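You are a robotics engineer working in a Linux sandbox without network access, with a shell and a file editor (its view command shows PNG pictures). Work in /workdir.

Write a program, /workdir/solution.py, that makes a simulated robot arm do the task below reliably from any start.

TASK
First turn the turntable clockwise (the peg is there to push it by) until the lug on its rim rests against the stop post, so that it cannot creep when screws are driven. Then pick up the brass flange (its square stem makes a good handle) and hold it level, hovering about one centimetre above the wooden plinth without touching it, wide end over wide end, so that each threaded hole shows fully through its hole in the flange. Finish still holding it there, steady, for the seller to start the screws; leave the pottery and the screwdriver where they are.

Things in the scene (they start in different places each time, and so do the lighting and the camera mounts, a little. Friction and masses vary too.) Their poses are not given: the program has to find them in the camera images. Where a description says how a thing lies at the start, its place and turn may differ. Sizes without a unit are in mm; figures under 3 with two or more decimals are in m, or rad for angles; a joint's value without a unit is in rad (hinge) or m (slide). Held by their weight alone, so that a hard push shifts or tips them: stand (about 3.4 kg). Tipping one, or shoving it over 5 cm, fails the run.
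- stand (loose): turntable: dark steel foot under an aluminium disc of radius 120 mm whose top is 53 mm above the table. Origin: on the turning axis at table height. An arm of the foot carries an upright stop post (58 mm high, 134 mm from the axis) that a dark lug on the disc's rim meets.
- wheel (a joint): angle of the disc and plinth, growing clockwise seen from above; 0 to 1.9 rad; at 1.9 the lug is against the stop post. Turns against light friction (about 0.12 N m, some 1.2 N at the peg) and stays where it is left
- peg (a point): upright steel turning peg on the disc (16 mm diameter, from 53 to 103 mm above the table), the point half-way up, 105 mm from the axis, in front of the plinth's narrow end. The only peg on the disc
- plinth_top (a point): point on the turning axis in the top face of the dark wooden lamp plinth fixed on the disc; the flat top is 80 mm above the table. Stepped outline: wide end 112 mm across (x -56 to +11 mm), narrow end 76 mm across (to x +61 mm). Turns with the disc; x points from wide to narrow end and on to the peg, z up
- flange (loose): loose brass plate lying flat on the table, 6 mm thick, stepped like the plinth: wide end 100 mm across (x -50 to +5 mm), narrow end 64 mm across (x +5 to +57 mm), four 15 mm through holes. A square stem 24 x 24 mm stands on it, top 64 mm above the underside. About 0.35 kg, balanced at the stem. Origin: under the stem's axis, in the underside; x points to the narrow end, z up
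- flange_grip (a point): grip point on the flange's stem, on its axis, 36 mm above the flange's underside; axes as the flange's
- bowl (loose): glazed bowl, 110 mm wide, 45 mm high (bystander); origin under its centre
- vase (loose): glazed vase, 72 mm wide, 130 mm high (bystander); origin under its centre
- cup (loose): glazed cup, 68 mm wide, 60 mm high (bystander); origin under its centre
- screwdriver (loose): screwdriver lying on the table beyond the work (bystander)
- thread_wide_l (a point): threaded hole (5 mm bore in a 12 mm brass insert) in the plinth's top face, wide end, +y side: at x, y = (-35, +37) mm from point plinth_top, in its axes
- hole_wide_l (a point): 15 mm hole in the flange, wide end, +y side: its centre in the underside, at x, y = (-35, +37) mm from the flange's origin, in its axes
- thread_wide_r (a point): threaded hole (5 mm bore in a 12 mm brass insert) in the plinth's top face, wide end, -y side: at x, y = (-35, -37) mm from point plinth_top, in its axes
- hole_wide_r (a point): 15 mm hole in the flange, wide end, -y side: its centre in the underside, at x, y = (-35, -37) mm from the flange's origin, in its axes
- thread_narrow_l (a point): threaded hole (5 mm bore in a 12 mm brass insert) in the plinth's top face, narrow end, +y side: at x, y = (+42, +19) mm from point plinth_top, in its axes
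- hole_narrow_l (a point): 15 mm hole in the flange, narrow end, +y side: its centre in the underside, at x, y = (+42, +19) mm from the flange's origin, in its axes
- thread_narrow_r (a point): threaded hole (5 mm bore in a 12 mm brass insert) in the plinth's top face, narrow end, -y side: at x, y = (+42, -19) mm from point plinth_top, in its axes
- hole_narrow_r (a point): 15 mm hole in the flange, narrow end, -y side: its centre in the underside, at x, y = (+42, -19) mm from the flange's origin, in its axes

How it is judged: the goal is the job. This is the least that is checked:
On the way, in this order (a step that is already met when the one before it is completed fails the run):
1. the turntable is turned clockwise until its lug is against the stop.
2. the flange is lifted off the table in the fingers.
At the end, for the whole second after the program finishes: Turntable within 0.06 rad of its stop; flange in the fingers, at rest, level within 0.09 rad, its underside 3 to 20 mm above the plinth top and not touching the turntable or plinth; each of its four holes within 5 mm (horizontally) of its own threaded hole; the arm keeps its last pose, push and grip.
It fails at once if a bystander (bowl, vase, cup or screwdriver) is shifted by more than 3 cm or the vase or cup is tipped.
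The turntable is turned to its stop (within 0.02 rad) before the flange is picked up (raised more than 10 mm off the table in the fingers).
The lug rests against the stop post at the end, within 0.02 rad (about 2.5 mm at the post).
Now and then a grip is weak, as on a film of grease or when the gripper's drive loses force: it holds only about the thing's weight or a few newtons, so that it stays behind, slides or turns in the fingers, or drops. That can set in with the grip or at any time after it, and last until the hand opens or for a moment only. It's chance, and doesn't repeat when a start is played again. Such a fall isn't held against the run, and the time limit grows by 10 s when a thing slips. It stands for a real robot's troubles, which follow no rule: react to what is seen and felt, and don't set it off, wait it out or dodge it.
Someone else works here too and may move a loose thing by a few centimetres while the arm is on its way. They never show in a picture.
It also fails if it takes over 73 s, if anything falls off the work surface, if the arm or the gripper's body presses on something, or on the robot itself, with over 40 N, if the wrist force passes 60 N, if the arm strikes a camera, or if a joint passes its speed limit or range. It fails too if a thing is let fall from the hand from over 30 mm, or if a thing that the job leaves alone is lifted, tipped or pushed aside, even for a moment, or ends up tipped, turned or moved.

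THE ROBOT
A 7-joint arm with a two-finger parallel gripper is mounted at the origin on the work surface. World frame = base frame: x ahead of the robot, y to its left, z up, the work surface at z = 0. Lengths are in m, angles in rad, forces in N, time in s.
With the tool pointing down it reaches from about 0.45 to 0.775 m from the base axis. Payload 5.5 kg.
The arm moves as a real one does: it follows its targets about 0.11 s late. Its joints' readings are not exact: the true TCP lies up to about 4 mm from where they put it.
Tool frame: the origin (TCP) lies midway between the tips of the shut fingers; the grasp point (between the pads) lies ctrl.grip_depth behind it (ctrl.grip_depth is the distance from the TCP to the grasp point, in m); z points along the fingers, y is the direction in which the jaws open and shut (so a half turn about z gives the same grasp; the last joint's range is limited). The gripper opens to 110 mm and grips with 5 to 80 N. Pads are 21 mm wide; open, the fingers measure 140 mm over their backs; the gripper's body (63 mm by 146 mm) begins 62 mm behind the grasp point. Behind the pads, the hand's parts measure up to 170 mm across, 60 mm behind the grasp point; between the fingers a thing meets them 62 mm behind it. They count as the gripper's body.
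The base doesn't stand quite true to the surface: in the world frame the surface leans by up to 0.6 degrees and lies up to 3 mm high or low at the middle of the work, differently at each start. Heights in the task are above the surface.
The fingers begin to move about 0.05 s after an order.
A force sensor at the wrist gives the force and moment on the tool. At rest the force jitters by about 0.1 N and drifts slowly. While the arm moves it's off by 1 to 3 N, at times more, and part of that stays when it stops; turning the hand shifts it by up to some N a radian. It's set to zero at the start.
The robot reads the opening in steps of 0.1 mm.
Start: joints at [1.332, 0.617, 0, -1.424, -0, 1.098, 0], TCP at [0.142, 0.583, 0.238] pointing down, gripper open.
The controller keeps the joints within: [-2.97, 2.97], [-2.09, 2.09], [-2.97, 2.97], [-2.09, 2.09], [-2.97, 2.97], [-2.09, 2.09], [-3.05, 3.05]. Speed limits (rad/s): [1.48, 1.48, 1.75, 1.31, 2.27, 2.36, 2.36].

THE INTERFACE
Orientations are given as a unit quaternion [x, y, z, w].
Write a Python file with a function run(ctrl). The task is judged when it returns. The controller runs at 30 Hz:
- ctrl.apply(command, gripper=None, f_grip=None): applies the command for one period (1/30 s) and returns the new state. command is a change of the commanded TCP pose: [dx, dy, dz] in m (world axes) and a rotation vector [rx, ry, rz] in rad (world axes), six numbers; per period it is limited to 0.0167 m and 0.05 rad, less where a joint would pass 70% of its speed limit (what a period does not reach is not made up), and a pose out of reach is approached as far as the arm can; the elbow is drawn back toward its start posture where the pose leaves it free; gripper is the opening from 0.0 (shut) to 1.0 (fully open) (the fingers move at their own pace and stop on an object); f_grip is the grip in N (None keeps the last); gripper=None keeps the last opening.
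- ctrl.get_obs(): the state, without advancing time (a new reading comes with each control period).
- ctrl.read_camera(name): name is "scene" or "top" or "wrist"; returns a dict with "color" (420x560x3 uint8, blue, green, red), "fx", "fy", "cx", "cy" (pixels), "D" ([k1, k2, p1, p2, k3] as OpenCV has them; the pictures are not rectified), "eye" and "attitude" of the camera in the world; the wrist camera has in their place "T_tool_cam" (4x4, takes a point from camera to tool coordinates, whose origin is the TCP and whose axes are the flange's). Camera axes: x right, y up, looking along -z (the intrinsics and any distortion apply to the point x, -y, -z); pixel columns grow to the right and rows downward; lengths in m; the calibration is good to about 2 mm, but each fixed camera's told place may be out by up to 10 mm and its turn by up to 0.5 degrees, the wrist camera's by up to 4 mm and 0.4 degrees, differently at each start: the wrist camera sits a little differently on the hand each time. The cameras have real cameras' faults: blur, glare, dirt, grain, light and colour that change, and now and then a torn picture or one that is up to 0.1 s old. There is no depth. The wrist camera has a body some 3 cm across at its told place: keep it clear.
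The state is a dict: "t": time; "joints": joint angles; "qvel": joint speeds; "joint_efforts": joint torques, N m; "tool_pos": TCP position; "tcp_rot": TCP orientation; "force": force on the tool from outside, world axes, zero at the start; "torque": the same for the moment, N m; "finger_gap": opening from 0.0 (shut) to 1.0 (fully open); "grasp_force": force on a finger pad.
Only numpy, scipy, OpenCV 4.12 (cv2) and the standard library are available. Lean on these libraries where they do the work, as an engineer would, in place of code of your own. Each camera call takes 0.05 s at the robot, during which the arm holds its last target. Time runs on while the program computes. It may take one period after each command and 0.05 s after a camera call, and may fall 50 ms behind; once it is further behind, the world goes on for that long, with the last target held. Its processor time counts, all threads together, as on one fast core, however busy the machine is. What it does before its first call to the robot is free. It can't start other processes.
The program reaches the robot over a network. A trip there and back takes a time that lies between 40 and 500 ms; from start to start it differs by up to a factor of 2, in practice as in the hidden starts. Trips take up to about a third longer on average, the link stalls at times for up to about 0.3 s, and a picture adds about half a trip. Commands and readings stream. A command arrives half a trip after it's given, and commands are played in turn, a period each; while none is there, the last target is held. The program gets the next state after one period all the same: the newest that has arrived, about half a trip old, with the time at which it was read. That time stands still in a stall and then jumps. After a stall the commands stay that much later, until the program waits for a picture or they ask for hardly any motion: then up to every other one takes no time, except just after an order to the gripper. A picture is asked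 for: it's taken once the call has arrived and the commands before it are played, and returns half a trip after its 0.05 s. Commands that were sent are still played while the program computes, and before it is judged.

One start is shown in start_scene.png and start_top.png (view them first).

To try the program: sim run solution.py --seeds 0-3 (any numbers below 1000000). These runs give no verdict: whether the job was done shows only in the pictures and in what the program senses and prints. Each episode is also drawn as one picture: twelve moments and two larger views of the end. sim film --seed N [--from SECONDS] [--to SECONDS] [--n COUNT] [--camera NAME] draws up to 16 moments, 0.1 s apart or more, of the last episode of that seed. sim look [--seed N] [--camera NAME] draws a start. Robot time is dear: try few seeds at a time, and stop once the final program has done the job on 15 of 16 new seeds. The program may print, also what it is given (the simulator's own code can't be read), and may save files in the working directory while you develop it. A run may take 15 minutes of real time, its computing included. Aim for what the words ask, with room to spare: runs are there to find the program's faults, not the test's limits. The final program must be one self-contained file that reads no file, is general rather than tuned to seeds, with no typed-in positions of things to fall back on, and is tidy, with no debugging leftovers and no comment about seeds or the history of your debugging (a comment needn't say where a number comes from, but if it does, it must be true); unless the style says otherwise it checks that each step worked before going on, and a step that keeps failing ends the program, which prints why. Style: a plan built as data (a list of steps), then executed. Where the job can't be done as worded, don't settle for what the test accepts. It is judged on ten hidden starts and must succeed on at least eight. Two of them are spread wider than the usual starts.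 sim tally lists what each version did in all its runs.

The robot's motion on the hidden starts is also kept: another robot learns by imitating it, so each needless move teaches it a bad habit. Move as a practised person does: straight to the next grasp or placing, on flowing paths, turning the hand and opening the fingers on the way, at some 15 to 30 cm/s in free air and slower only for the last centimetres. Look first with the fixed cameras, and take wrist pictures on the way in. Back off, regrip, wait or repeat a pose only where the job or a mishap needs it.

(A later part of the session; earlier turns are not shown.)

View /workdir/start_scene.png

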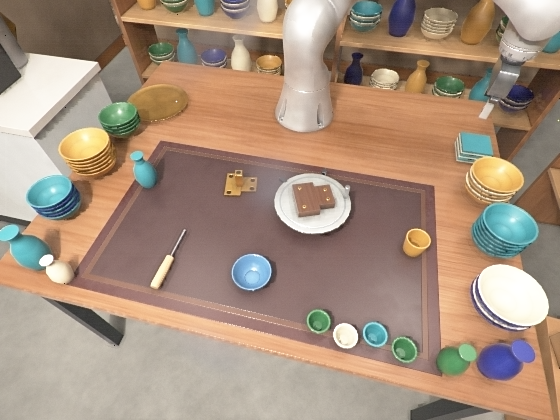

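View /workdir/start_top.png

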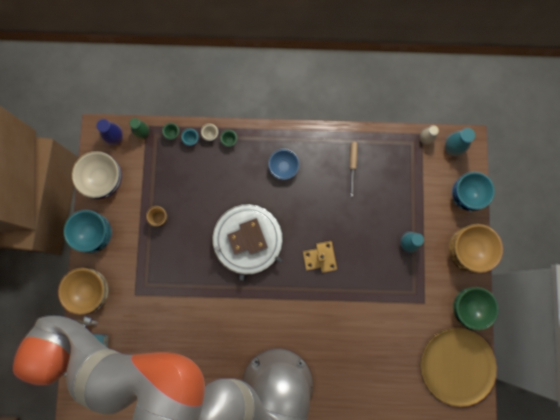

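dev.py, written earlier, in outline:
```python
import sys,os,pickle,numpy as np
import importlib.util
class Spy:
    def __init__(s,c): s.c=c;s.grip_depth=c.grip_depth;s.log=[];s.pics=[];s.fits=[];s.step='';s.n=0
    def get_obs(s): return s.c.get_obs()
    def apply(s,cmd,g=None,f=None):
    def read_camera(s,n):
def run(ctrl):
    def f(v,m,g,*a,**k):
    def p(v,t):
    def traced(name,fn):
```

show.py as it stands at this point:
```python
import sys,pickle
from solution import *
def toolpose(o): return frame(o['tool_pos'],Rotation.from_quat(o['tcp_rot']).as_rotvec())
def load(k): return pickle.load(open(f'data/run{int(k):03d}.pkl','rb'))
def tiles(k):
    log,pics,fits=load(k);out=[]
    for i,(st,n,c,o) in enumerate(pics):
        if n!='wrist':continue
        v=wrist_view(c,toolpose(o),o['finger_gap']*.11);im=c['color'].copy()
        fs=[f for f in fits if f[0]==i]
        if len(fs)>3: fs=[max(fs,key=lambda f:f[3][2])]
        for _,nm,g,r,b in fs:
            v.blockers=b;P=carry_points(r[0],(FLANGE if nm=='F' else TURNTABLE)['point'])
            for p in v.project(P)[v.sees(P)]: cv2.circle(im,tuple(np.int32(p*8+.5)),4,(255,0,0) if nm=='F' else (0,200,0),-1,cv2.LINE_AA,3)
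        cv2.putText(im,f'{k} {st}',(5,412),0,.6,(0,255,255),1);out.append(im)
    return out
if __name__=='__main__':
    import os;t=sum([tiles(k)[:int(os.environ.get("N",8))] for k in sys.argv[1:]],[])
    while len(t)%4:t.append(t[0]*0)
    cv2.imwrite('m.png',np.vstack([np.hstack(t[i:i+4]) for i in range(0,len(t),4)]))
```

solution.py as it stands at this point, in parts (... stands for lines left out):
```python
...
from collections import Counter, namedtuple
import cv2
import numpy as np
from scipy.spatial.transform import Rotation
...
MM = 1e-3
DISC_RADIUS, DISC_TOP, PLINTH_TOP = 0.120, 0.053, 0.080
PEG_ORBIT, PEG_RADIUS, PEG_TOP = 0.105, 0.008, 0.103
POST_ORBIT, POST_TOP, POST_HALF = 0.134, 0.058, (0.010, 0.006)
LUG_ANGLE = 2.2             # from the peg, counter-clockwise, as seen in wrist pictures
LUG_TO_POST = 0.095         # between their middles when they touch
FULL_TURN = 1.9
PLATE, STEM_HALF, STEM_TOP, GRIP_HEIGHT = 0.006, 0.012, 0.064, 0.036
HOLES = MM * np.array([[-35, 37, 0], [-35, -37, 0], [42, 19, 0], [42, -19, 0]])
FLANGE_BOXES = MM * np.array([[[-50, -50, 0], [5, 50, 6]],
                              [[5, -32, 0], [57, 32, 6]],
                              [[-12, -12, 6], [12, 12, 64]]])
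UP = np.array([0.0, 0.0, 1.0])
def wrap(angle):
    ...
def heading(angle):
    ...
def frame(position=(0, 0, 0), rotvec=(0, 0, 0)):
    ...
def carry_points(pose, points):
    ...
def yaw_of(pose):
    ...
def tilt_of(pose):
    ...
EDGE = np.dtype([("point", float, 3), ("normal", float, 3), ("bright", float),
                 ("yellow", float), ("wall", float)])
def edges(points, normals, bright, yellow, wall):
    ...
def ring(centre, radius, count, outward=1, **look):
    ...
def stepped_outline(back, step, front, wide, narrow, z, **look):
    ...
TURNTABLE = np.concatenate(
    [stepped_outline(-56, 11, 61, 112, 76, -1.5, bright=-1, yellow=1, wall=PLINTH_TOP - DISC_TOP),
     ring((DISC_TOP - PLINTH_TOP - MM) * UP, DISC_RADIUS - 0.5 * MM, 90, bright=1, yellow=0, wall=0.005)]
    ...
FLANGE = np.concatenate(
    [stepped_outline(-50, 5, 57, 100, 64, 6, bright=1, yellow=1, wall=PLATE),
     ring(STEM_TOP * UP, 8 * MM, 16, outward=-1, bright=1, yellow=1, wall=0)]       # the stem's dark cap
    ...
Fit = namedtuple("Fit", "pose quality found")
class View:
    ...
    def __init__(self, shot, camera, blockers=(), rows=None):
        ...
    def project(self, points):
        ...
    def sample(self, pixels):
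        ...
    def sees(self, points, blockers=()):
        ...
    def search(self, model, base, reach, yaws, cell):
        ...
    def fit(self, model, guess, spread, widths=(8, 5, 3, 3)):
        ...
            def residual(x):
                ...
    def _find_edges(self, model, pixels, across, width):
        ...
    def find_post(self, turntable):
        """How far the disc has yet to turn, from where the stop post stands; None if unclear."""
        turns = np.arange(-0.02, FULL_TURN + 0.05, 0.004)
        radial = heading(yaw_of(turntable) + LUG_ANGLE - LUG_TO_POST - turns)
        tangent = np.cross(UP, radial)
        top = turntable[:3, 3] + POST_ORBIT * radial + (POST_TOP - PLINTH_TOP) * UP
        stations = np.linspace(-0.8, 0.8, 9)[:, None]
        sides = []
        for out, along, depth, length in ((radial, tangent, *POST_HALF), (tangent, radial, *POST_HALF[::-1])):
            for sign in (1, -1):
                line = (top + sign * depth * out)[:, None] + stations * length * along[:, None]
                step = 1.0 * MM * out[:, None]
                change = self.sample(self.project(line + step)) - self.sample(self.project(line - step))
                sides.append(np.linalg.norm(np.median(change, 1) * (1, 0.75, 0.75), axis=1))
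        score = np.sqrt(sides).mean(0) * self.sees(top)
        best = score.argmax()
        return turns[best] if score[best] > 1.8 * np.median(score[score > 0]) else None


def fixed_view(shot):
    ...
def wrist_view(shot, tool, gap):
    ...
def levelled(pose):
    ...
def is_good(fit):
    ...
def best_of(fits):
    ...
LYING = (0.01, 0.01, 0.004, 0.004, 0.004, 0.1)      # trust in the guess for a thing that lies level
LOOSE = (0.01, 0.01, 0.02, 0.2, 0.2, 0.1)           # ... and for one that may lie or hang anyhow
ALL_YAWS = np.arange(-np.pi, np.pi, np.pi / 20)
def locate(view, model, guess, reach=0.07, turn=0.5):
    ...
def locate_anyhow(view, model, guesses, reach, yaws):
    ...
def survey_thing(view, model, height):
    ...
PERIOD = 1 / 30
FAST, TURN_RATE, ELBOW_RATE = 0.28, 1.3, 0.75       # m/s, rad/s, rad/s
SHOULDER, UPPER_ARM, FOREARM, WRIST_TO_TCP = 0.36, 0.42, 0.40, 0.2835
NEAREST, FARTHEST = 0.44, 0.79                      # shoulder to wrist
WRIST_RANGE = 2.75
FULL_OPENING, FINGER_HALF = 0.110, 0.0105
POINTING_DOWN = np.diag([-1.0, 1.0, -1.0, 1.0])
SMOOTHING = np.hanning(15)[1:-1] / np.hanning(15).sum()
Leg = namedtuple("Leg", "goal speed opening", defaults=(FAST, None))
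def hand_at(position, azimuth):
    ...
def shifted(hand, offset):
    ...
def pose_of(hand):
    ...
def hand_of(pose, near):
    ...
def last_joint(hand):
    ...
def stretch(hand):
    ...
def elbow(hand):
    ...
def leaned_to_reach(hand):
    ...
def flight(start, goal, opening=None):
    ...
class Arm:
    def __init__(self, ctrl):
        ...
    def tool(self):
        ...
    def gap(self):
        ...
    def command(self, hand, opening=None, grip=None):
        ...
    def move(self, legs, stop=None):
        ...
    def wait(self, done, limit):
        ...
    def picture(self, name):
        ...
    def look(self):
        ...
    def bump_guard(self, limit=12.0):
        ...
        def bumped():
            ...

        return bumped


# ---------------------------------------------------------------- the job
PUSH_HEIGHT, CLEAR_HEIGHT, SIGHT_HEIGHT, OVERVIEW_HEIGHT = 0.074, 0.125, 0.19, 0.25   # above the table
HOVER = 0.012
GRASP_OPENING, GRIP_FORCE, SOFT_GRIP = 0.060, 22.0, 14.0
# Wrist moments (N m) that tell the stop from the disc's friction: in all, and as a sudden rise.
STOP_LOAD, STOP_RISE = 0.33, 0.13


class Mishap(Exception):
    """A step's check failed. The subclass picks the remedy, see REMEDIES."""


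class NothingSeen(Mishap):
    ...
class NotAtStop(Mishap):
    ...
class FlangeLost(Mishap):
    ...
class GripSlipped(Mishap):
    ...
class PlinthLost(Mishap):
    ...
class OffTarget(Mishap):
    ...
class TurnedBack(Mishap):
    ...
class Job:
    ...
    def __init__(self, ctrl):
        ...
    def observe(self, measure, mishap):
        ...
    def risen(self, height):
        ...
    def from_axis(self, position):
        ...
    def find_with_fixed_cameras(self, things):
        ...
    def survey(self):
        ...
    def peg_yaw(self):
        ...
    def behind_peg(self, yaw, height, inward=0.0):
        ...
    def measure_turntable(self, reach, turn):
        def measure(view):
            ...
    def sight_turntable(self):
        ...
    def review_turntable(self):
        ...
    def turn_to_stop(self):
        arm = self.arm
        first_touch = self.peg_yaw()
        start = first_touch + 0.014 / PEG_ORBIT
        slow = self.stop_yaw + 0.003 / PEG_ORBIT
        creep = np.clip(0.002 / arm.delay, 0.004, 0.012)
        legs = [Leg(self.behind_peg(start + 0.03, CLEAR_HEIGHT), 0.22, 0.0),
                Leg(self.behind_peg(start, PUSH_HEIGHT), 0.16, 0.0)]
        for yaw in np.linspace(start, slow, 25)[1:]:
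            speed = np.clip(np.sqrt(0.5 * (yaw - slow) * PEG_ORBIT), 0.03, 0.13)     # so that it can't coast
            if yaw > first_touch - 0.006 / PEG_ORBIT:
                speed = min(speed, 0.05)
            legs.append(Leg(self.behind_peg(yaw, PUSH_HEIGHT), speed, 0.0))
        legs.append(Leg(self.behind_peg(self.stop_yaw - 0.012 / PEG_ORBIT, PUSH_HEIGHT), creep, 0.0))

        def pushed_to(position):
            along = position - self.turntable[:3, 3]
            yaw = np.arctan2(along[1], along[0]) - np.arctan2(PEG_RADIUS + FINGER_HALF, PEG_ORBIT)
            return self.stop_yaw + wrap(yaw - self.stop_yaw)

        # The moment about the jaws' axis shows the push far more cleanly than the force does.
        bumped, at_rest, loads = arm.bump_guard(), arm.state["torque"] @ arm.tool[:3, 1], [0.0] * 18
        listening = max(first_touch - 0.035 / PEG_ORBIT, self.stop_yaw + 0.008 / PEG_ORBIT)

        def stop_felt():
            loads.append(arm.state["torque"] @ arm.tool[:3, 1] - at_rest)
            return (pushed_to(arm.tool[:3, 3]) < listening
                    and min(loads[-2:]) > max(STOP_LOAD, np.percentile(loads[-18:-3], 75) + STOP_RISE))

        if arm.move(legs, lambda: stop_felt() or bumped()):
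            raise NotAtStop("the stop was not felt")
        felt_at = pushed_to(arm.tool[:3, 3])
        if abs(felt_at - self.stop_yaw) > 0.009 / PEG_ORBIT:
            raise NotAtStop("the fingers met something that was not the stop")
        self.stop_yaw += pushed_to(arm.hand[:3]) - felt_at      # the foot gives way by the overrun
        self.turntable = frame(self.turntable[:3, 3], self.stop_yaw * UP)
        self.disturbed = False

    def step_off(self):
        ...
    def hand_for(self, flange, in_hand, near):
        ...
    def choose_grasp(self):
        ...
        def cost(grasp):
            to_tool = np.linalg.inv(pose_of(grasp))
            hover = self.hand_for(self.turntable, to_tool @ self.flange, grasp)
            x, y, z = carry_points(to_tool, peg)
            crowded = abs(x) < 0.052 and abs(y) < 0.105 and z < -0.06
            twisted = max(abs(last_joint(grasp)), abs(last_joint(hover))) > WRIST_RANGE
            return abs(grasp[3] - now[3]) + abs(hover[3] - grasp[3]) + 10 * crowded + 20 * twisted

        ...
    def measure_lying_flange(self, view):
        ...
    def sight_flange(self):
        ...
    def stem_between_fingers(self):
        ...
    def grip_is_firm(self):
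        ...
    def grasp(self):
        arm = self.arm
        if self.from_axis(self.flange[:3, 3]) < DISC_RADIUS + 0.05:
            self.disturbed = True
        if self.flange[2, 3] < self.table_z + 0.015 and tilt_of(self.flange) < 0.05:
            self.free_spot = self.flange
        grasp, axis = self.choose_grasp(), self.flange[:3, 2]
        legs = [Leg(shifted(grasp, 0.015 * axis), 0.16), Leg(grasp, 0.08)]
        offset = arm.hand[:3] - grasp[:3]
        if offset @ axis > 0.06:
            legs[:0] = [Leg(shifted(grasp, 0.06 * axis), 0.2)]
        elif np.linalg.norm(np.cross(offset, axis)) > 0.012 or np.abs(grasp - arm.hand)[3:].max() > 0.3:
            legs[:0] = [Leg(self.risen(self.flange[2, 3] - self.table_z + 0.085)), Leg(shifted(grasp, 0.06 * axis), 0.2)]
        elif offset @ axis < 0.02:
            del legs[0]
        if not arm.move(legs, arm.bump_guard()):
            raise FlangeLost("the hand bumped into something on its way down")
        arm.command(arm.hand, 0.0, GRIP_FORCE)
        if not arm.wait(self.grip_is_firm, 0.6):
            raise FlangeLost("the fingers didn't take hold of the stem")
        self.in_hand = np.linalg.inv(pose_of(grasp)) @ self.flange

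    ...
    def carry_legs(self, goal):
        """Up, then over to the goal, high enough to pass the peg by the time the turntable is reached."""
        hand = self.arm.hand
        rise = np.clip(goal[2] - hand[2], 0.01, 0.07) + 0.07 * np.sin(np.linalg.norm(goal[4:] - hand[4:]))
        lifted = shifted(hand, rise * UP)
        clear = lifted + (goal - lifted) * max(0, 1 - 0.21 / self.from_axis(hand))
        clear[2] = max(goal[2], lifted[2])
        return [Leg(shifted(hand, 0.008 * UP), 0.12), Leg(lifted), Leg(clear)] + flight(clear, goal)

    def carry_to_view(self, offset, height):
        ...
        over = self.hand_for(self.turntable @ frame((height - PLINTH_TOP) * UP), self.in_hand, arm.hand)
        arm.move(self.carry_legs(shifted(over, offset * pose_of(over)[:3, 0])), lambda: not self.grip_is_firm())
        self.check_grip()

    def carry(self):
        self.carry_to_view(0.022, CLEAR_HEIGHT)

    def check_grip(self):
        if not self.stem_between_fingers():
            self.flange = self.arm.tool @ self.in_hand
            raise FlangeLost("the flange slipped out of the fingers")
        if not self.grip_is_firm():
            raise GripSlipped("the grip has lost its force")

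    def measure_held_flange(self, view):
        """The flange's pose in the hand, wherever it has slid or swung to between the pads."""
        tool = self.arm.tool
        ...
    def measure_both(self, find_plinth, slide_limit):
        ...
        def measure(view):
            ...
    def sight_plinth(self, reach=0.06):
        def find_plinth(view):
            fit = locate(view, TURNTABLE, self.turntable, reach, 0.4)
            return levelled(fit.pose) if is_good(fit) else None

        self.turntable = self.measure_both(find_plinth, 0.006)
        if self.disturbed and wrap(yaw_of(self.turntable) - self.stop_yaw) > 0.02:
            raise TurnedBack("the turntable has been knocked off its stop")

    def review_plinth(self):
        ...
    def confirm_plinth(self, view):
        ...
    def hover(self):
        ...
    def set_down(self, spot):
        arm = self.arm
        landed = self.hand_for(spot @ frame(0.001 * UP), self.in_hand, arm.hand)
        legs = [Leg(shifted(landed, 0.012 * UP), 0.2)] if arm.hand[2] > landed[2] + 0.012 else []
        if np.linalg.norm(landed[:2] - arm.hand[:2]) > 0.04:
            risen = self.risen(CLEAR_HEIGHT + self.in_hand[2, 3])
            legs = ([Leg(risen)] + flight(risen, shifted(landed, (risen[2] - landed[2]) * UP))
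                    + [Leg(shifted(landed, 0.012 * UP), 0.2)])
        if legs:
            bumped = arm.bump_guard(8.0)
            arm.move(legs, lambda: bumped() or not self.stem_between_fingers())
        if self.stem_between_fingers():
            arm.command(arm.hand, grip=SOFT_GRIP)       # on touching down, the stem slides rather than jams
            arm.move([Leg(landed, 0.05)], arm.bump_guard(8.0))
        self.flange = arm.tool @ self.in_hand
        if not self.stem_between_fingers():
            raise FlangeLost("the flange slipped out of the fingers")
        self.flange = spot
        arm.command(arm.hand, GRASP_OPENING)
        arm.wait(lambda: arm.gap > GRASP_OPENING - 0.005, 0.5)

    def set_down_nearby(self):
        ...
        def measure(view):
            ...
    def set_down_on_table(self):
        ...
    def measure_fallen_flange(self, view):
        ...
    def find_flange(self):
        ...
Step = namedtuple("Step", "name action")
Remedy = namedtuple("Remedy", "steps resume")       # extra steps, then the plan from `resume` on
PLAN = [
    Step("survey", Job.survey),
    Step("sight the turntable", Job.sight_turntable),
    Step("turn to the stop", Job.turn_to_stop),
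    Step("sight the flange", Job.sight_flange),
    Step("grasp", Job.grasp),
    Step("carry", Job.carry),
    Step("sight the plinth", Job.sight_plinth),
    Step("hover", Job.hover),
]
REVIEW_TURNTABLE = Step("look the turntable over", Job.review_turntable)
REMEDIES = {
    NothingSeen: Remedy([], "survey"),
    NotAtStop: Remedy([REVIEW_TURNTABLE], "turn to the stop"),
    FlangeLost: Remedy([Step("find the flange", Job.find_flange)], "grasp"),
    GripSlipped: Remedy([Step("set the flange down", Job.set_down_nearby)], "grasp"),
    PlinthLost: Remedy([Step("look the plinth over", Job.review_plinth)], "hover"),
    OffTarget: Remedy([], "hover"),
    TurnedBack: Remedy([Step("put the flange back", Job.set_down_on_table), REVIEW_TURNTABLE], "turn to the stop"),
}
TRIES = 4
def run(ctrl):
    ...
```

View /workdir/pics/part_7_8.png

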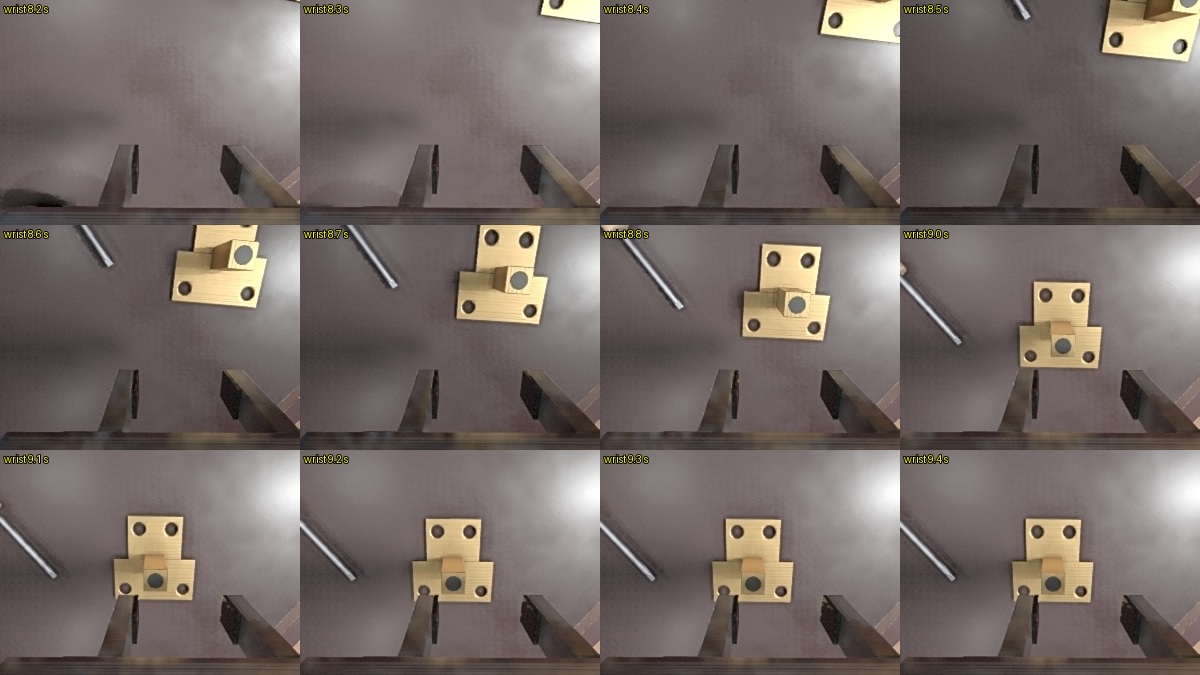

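```bash
cd /workdir; python3 - <<'E'
s=open('solution.py').read()
s=s.replace('''# Wrist moments (N m) that tell the stop from the disc's friction: in all, and as a sudden rise.
STOP_LOAD, STOP_RISE = 0.33, 0.13
''','''# Wrist moments, N m. Pushing the disc slowly takes under 0.3, at full speed under 0.5; against the
# stop the load jumps to 0.6 or more, where the turntable's foot begins to give way.
SLOW_STOP_LOAD, FAST_STOP_LOAD = 0.42, 0.6
''')
a=s.index("        # The moment about the jaws' axis");b=s.index("        self.turntable = frame(self.turntable[:3, 3], self.stop_yaw * UP)")
s=s[:a]+'''        def near_stop():
            return abs(pushed_to(arm.tool[:3, 3]) - self.stop_yaw) < 0.010 / PEG_ORBIT

        def load():
            return arm.state["torque"] @ arm.tool[:3, 1]        # far less noisy than the force

        bumped, at_rest, loads = arm.bump_guard(), load(), {}

        def resisted():
            loads[arm.state["t"]] = load() - at_rest            # by time: a stalled link repeats readings
            count, limit = (2, SLOW_STOP_LOAD) if near_stop() else (8, FAST_STOP_LOAD)
            return bumped() or min(list(loads.values())[-count:]) > limit

        if arm.move(legs, resisted):
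            raise NotAtStop("the stop was not felt")
        if not near_stop():
            raise NotAtStop("the fingers met something where the stop was not expected")
        overrun = pushed_to(arm.tool[:3, 3]) - pushed_to(arm.hand[:3])
        self.stop_yaw -= 0.7 * overrun                          # the foot has turned by most of it
'''+s[b:]
s=s.replace("score[best] > 1.8 *","score[best] > 1.5 *")
s=s.replace('''        if self.disturbed and wrap(yaw_of(self.turntable) - self.stop_yaw) > 0.02:
            raise TurnedBack("the turntable has been knocked off its stop")
''','''        if not self.disturbed:
            self.stop_yaw = yaw_of(self.turntable)
        elif wrap(yaw_of(self.turntable) - self.stop_yaw) > 0.015:
            raise TurnedBack("the turntable has been knocked off its stop")
''')
s=s.replace('''        if self.from_axis(self.flange[:3, 3]) < DISC_RADIUS + 0.05:
            self.disturbed = True
''','')
s=s.replace('''            self.flange = self.arm.tool @ self.in_hand
            raise FlangeLost("the flange slipped out of the fingers")
        if not self.grip''','''            self.flange = self.arm.tool @ self.in_hand
            self.disturbed |= self.from_axis(self.arm.hand) < DISC_RADIUS + 0.06
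            raise FlangeLost("the flange slipped out of the fingers")
        if not self.grip''')
s=s.replace('''    def check_grip(self):
        if not self.stem_between_fingers():''','''    def check_not_dropped(self):
        if not self.stem_between_fingers():''').replace('''fingers")
        if not self.grip_is_firm():''','''fingers")

    def check_grip(self):
        self.check_not_dropped()
        if not self.grip_is_firm():''')
s=s.replace('''        self.flange = arm.tool @ self.in_hand
        if not self.stem_between_fingers():
            raise FlangeLost("the flange slipped out of the fingers")
        self.flange = spot
''','''        self.check_not_dropped()
        self.flange = spot.copy()
        self.disturbed |= spot is self.turntable
''')
s=s.replace('''            if not self.stem_between_fingers():
                self.check_grip()
''','''            self.check_not_dropped()
''')
s=s.replace("max(0, 1 - 0.21 / self.from_axis(hand))","(1 - 0.21 / max(self.from_axis(hand), 0.21))")
s=s.replace('''            return abs(grasp[3] - now[3]) + abs(hover[3] - grasp[3]) + 10 * crowded + 20 * twisted''','''            slanted = abs(to_tool[1, 2])            # on a tilted flange, keep the hand's wide side level
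            return abs(grasp[3] - now[3]) + abs(hover[3] - grasp[3]) + 4 * slanted + 10 * crowded + 20 * twisted''')
open('solution.py','w').write(s)
E
cat > slip.py <<'E'
import sys,os,json
sys.path.insert(0,'/workdir')
import dev,numpy as np
S=dev.S
sc=json.load(open('/workdir/scen.json'));k=0
while True:
    try: open(f'/workdir/scen_{k}.lock','x');break
    except FileExistsError:k+=1
step,dist,n=sc[k%len(sc)];st={'t':None};print('SCENARIO',step,dist,n)
ap=dev.Spy.apply
def apply(s,cmd,g=None,f=None):
    if st['t'] is None and s.step==step:
        T=[x for x in s.fits if x[1]=='T'][-1][3][0]
        if np.linalg.norm(s.c.get_obs()['tool_pos'][:2]-T[:2,3])<dist: st['t']=0;g=.0255/.11;print('   open at',s.c.get_obs()['t'])
    elif st['t'] is not None:
        st['t']+=1
        if st['t']==n:g=0.
    o=ap(s,cmd,g,f)
    if st['t'] is not None and st['t']<n+7 and o['finger_gap']>.2: o=dict(o,finger_gap=.218,grasp_force=22.)
    return o
dev.Spy.apply=apply
run=dev.run
E
echo '[["carry",1,14],["carry",0.28,5],["carry",0.06,5],["hover",1,2]]' > scen.json; rm -f scen_*.lock; sim run slip.py --seeds 16-19 | grep -v "fit T"
```

```text
seed 16: ran (18.85 s, 0.82 s of it while the program computed)
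  peaks (forces smoothed over 0.04 s; joint_speed as a share of its limit): {'wrist_N': 6.86, 'joint_speed': 0.49}; upsets: ['flange was moved 20 mm at 2.6 s']
  printed:
    SCENARIO carry 1 14
    0.00 survey
         fit F [580.3 196.1  -0. ] yaw 3.085 tilt 0.000 q 1.00 n 232
    0.59 sight the turntable
         post 1.416
    4.14 turn to the stop
    7.08 sight the flange
         fit F [603.9 206.2   8. ] yaw 3.077 tilt 0.005 q 0.98 n 215
         fit F [584.8 207.8  10.3] yaw 3.072 tilt 0.000 q 0.24 n 49
    9.01 grasp
    10.32 carry
       open at 10.3167
    'carry' failed: the grip has lost its force
    10.92 set the flange down
    'set the flange down' failed: the flange slipped out of the fingers
    11.17 find the flange
         fit F [604.3 206.8   7.7] yaw 3.075 tilt 0.002 q 0.99 n 211
         fit F [603.8 188.8   8.8] yaw 3.008 tilt 0.000 q 0.11 n 24
    12.12 grasp
    13.53 carry
    16.16 sight the plinth
         fit F [654.8 -76.6 130.9] yaw 0.555 tilt 0.003 q 0.96 n 104
    16.55 hover
         fit F [640.4 -85.6  99.3] yaw 0.550 tilt 0.002 q 0.98 n 106
    Holding the flange: holes within 0.3 mm of their threads, 12.4 mm above the plinth
    17.53 end
    saved run 19
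seed 17: ran (18.74 s, 1.18 s of it while the program computed)
  peaks (forces smoothed over 0.04 s; joint_speed as a share of its limit): {'wrist_N': 8.24, 'joint_speed': 0.44}
  printed:
    SCENARIO carry 0.28 5
    0.00 survey
         fit F [ 614.4 -152.4   -0. ] yaw -1.001 tilt 0.000 q 1.00 n 232
    0.62 sight the turntable
         post 0.992
    3.27 turn to the stop
    5.72 sight the flange
         fit F [ 632.9 -165.7    6.6] yaw -1.013 tilt 0.002 q 0.97 n 203
         fit F [ 632.9 -165.7    6.6] yaw -1.013 tilt 0.002 q 0.97 n 203
    8.32 grasp
    9.62 carry
       open at 10.5917
    'carry' failed: the grip has lost its force
    10.89 set the flange down
    'set the flange down' failed: the flange slipped out of the fingers
    11.15 find the flange
         fit F [606.5 -20.5   7. ] yaw -0.289 tilt 0.002 q 1.00 n 229
         fit F [601.6  38.4   4.7] yaw -0.092 tilt 0.000 q 0.04 n 9
         fit F [626.1   8.1  82.1] yaw -2.052 tilt 0.001 q 0.11 n 25
    12.57 grasp
    14.41 carry
    15.97 sight the plinth
         fit F [580.6 170.4 130.8] yaw 0.563 tilt 0.002 q 0.93 n 115
    16.40 hover
         fit F [600.4 182.   98.8] yaw 0.568 tilt 0.002 q 0.89 n 110
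    Holding the flange: holes within 0.2 mm of their threads, 12.0 mm above the plinth
    17.43 end
    saved run 21
seed 18: ran (21.19 s, 0.82 s of it while the program computed)
  peaks (forces smoothed over 0.04 s; joint_speed as a share of its limit): {'wrist_N': 43.17, 'joint_speed': 0.49}; upsets: ['flange was moved 35 mm at 5.9 s']
  printed:
    SCENARIO hover 1 2
    0.00 survey
         fit F [614.5 153.7  -0. ] yaw 2.746 tilt 0.000 q 1.00 n 232
    0.57 sight the turntable
         post 1.676
    4.23 turn to the stop
    7.24 sight the flange
         fit F [642.5 164.4  10.1] yaw 2.739 tilt 0.004 q 0.98 n 206
         fit F [609.9 141.    5.6] yaw 2.765 tilt 0.001 q 0.10 n 21
    8.97 grasp
    10.40 carry
    12.97 sight the plinth
         fit F [ 546.6 -124.4  128.4] yaw 0.334 tilt 0.003 q 0.91 n 97
    13.36 hover
       open at 13.3583
         fit F [ 533.6 -125.8  108.5] yaw 0.324 tilt 0.001 q 0.28 n 30
         fit F [ 537.2 -125.5  112.7] yaw 0.340 tilt 0.414 q 0.55 n 69
         fit F [ 538.3 -125.4   98.7] yaw 0.330 tilt 0.002 q 0.96 n 103
    'hover' failed: the flange has slid in the fingers
    14.80 set the flange down
         fit F [ 538.3 -125.4   98.7] yaw 0.330 tilt 0.001 q 0.95 n 102
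         fit F [ 530.3 -128.2   86.7] yaw 0.333 tilt 0.003 q 0.94 n 132
         fit F [ 530.3 -128.2   86.7] yaw 0.333 tilt 0.003 q 0.94 n 132
    16.81 grasp
    17.74 carry
    18.44 sight the plinth
         fit F [ 550.7 -120.4  129.6] yaw 0.329 tilt 0.002 q 0.91 n 97
    18.82 hover
         fit F [ 530.1 -128.7   97.9] yaw 0.330 tilt 0.002 q 0.93 n 100
    Holding the flange: holes within 0.2 mm of their threads, 12.1 mm above the plinth
    19.86 end
    saved run 22
seed 19: ran (19.43 s, 1.21 s of it while the program computed)
  peaks (forces smoothed over 0.04 s; joint_speed as a share of its limit): {'wrist_N': 7.5, 'joint_speed': 0.46}
  printed:
    SCENARIO carry 0.06 5
    0.00 survey
         fit F [543.2 249.7  -0. ] yaw 0.176 tilt 0.000 q 1.00 n 232
    0.78 sight the turntable
         post 1.264
    4.23 turn to the stop
    7.33 sight the flange
         fit F [539.4 240.2   4.1] yaw 0.158 tilt 0.005 q 0.99 n 214
         fit F [539.4 240.2   4.1] yaw 0.158 tilt 0.005 q 0.99 n 214
    9.37 grasp
    10.67 carry
       open at 12.4
    12.43 sight the plinth
    'sight the plinth' failed: the grip has lost its force
    12.84 set the flange down
    'set the flange down' failed: the flange slipped out of the fingers
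    13.12 find the flange
         fit F [607.8 -22.8   4.2] yaw -1.261 tilt 0.001 q 0.30 n 70
         fit F [590.9 -37.3  -1.1] yaw 0.262 tilt 0.000 q 0.13 n 31
         fit F [595.3 -42.   82.9] yaw 0.314 tilt 0.003 q 0.98 n 213
    14.57 grasp
    16.03 carry
    16.67 sight the plinth
         fit F [592.8 -40.9 124. ] yaw 0.315 tilt 0.004 q 0.89 n 101
    17.05 hover
         fit F [601.2 -63.5  93.2] yaw 0.323 tilt 0.003 q 0.91 n 104
    Holding the flange: holes within 0.3 mm of their threads, 11.6 mm above the plinth
    18.11 end
    saved run 20
seed 16 drawn, picture: /workdir/pics/film_26_16.png
seed 17 drawn, picture: /workdir/pics/film_26_17.png
seed 18 drawn, picture: /workdir/pics/film_26_18.png
seed 19 drawn, picture: /workdir/pics/film_26_19.png
4 run
```

```bash
cd /workdir; sed -i 's/0.060, 22.0, 14.0/0.060, 20.0, 14.0/' solution.py; sed -i 's/grasp_force=22./grasp_force=20./' slip.py; echo '[["carry",0.23,5],["carry",0.2,5],["carry",0.17,5],["carry",0.135,5]]' > scen.json; rm -f scen_*.lock; sim run slip.py --seeds 20-23 | grep -v "fit [TF]"; python3 -c "
from show import *
t=[]
for k in (23,24,25,26):
    log,pics,fits=load(k);names=[p[0] for p in pics if p[1]=='wrist'];x=tiles(k)
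    j=names.index('find the flange') if 'find the flange' in names else 2
    x=x[j:j+4];t+=x+[x[0]*0]*(4-len(x))
cv2.imwrite('m.png',np.vstack([np.hstack(t[i:i+4]) for i in range(0,len(t),4)]))"
```

View /workdir/m.png

```text
seed 20: ran (49.24 s, 25.36 s of it while the program computed)
  peaks (forces smoothed over 0.04 s; joint_speed as a share of its limit): {'wrist_N': 6.3, 'joint_speed': 0.5}; upsets: ['flange was moved 26 mm at 2.6 s']
  printed:
    SCENARIO carry 0.2 5
    0.00 survey
    0.61 sight the turntable
         post 1.192
    4.30 turn to the stop
    7.00 sight the flange
    8.71 grasp
    10.07 carry
    'carry' failed: the grip has lost its force
    10.61 set the flange down
    'set the flange down' failed: the flange slipped out of the fingers
    10.88 find the flange
    11.84 grasp
    13.21 carry
       open at 14.275
    'carry' failed: the flange slipped out of the fingers
    14.61 find the flange
    'find the flange' failed: no camera shows the flange lying stem up
    23.04 find the flange
    'find the flange' failed: no camera shows the flange lying stem up
    31.57 find the flange
    'find the flange' failed: no camera shows the flange lying stem up
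    39.92 find the flange
    Giving up: 'find the flange' failed 4 times: no camera shows the flange lying stem up
    47.92 end
    saved run 26
seed 21: ran (22.99 s, 3.38 s of it while the program computed)
  peaks (forces smoothed over 0.04 s; joint_speed as a share of its limit): {'wrist_N': 7.74, 'joint_speed': 0.42}
  printed:
    SCENARIO carry 0.135 5
    0.00 survey
    0.60 sight the turntable
         post 1.328
    3.25 turn to the stop
    6.08 sight the flange
    8.17 grasp
    9.43 carry
       open at 10.6667
    'carry' failed: the grip has lost its force
    11.03 set the flange down
    'set the flange down' failed: the flange slipped out of the fingers
    11.35 find the flange
    16.62 grasp
    18.55 carry
    20.28 sight the plinth
    20.62 hover
    Holding the flange: holes within 0.1 mm of their threads, 11.8 mm above the plinth
    21.68 end
    saved run 25
seed 22: ran (19.87 s, 1.13 s of it while the program computed)
  peaks (forces smoothed over 0.04 s; joint_speed as a share of its limit): {'wrist_N': 7.1, 'joint_speed': 0.51}
  printed:
    SCENARIO carry 0.23 5
    0.00 survey
    0.58 sight the turntable
         post 1.388
    4.53 turn to the stop
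    7.68 sight the flange
    9.72 grasp
    11.03 carry
       open at 11.9833
    'carry' failed: the flange slipped out of the fingers
    12.29 find the flange
    13.70 grasp
    15.57 carry
    17.12 sight the plinth
    17.48 hover
    Holding the flange: holes within 0.2 mm of their threads, 12.4 mm above the plinth
    18.55 end
    saved run 24
seed 23: ran (20.43 s, 1.21 s of it while the program computed)
  peaks (forces smoothed over 0.04 s; joint_speed as a share of its limit): {'wrist_N': 7.02, 'joint_speed': 0.51}; upsets: ['flange was moved 27 mm at 5.9 s']
  printed:
    SCENARIO carry 0.17 5
    0.00 survey
    0.62 sight the turntable
         post 1.788
    3.34 turn to the stop
    6.43 sight the flange
    9.08 grasp
    10.45 carry
       open at 11.5167
    'carry' failed: the grip has lost its force
    11.82 set the flange down
    'set the flange down' failed: the flange slipped out of the fingers
    12.07 find the flange
    13.71 grasp
    15.68 carry
    17.78 sight the plinth
    18.12 hover
    Holding the flange: holes within 0.2 mm of their threads, 11.6 mm above the plinth
    19.12 end
    saved run 23
seed 20 drawn, picture: /workdir/pics/film_30_20.png
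seed 21 drawn, picture: /workdir/pics/film_30_21.png
seed 22 drawn, picture: /workdir/pics/film_30_22.png
seed 23 drawn, picture: /workdir/pics/film_30_23.png
4 run
```

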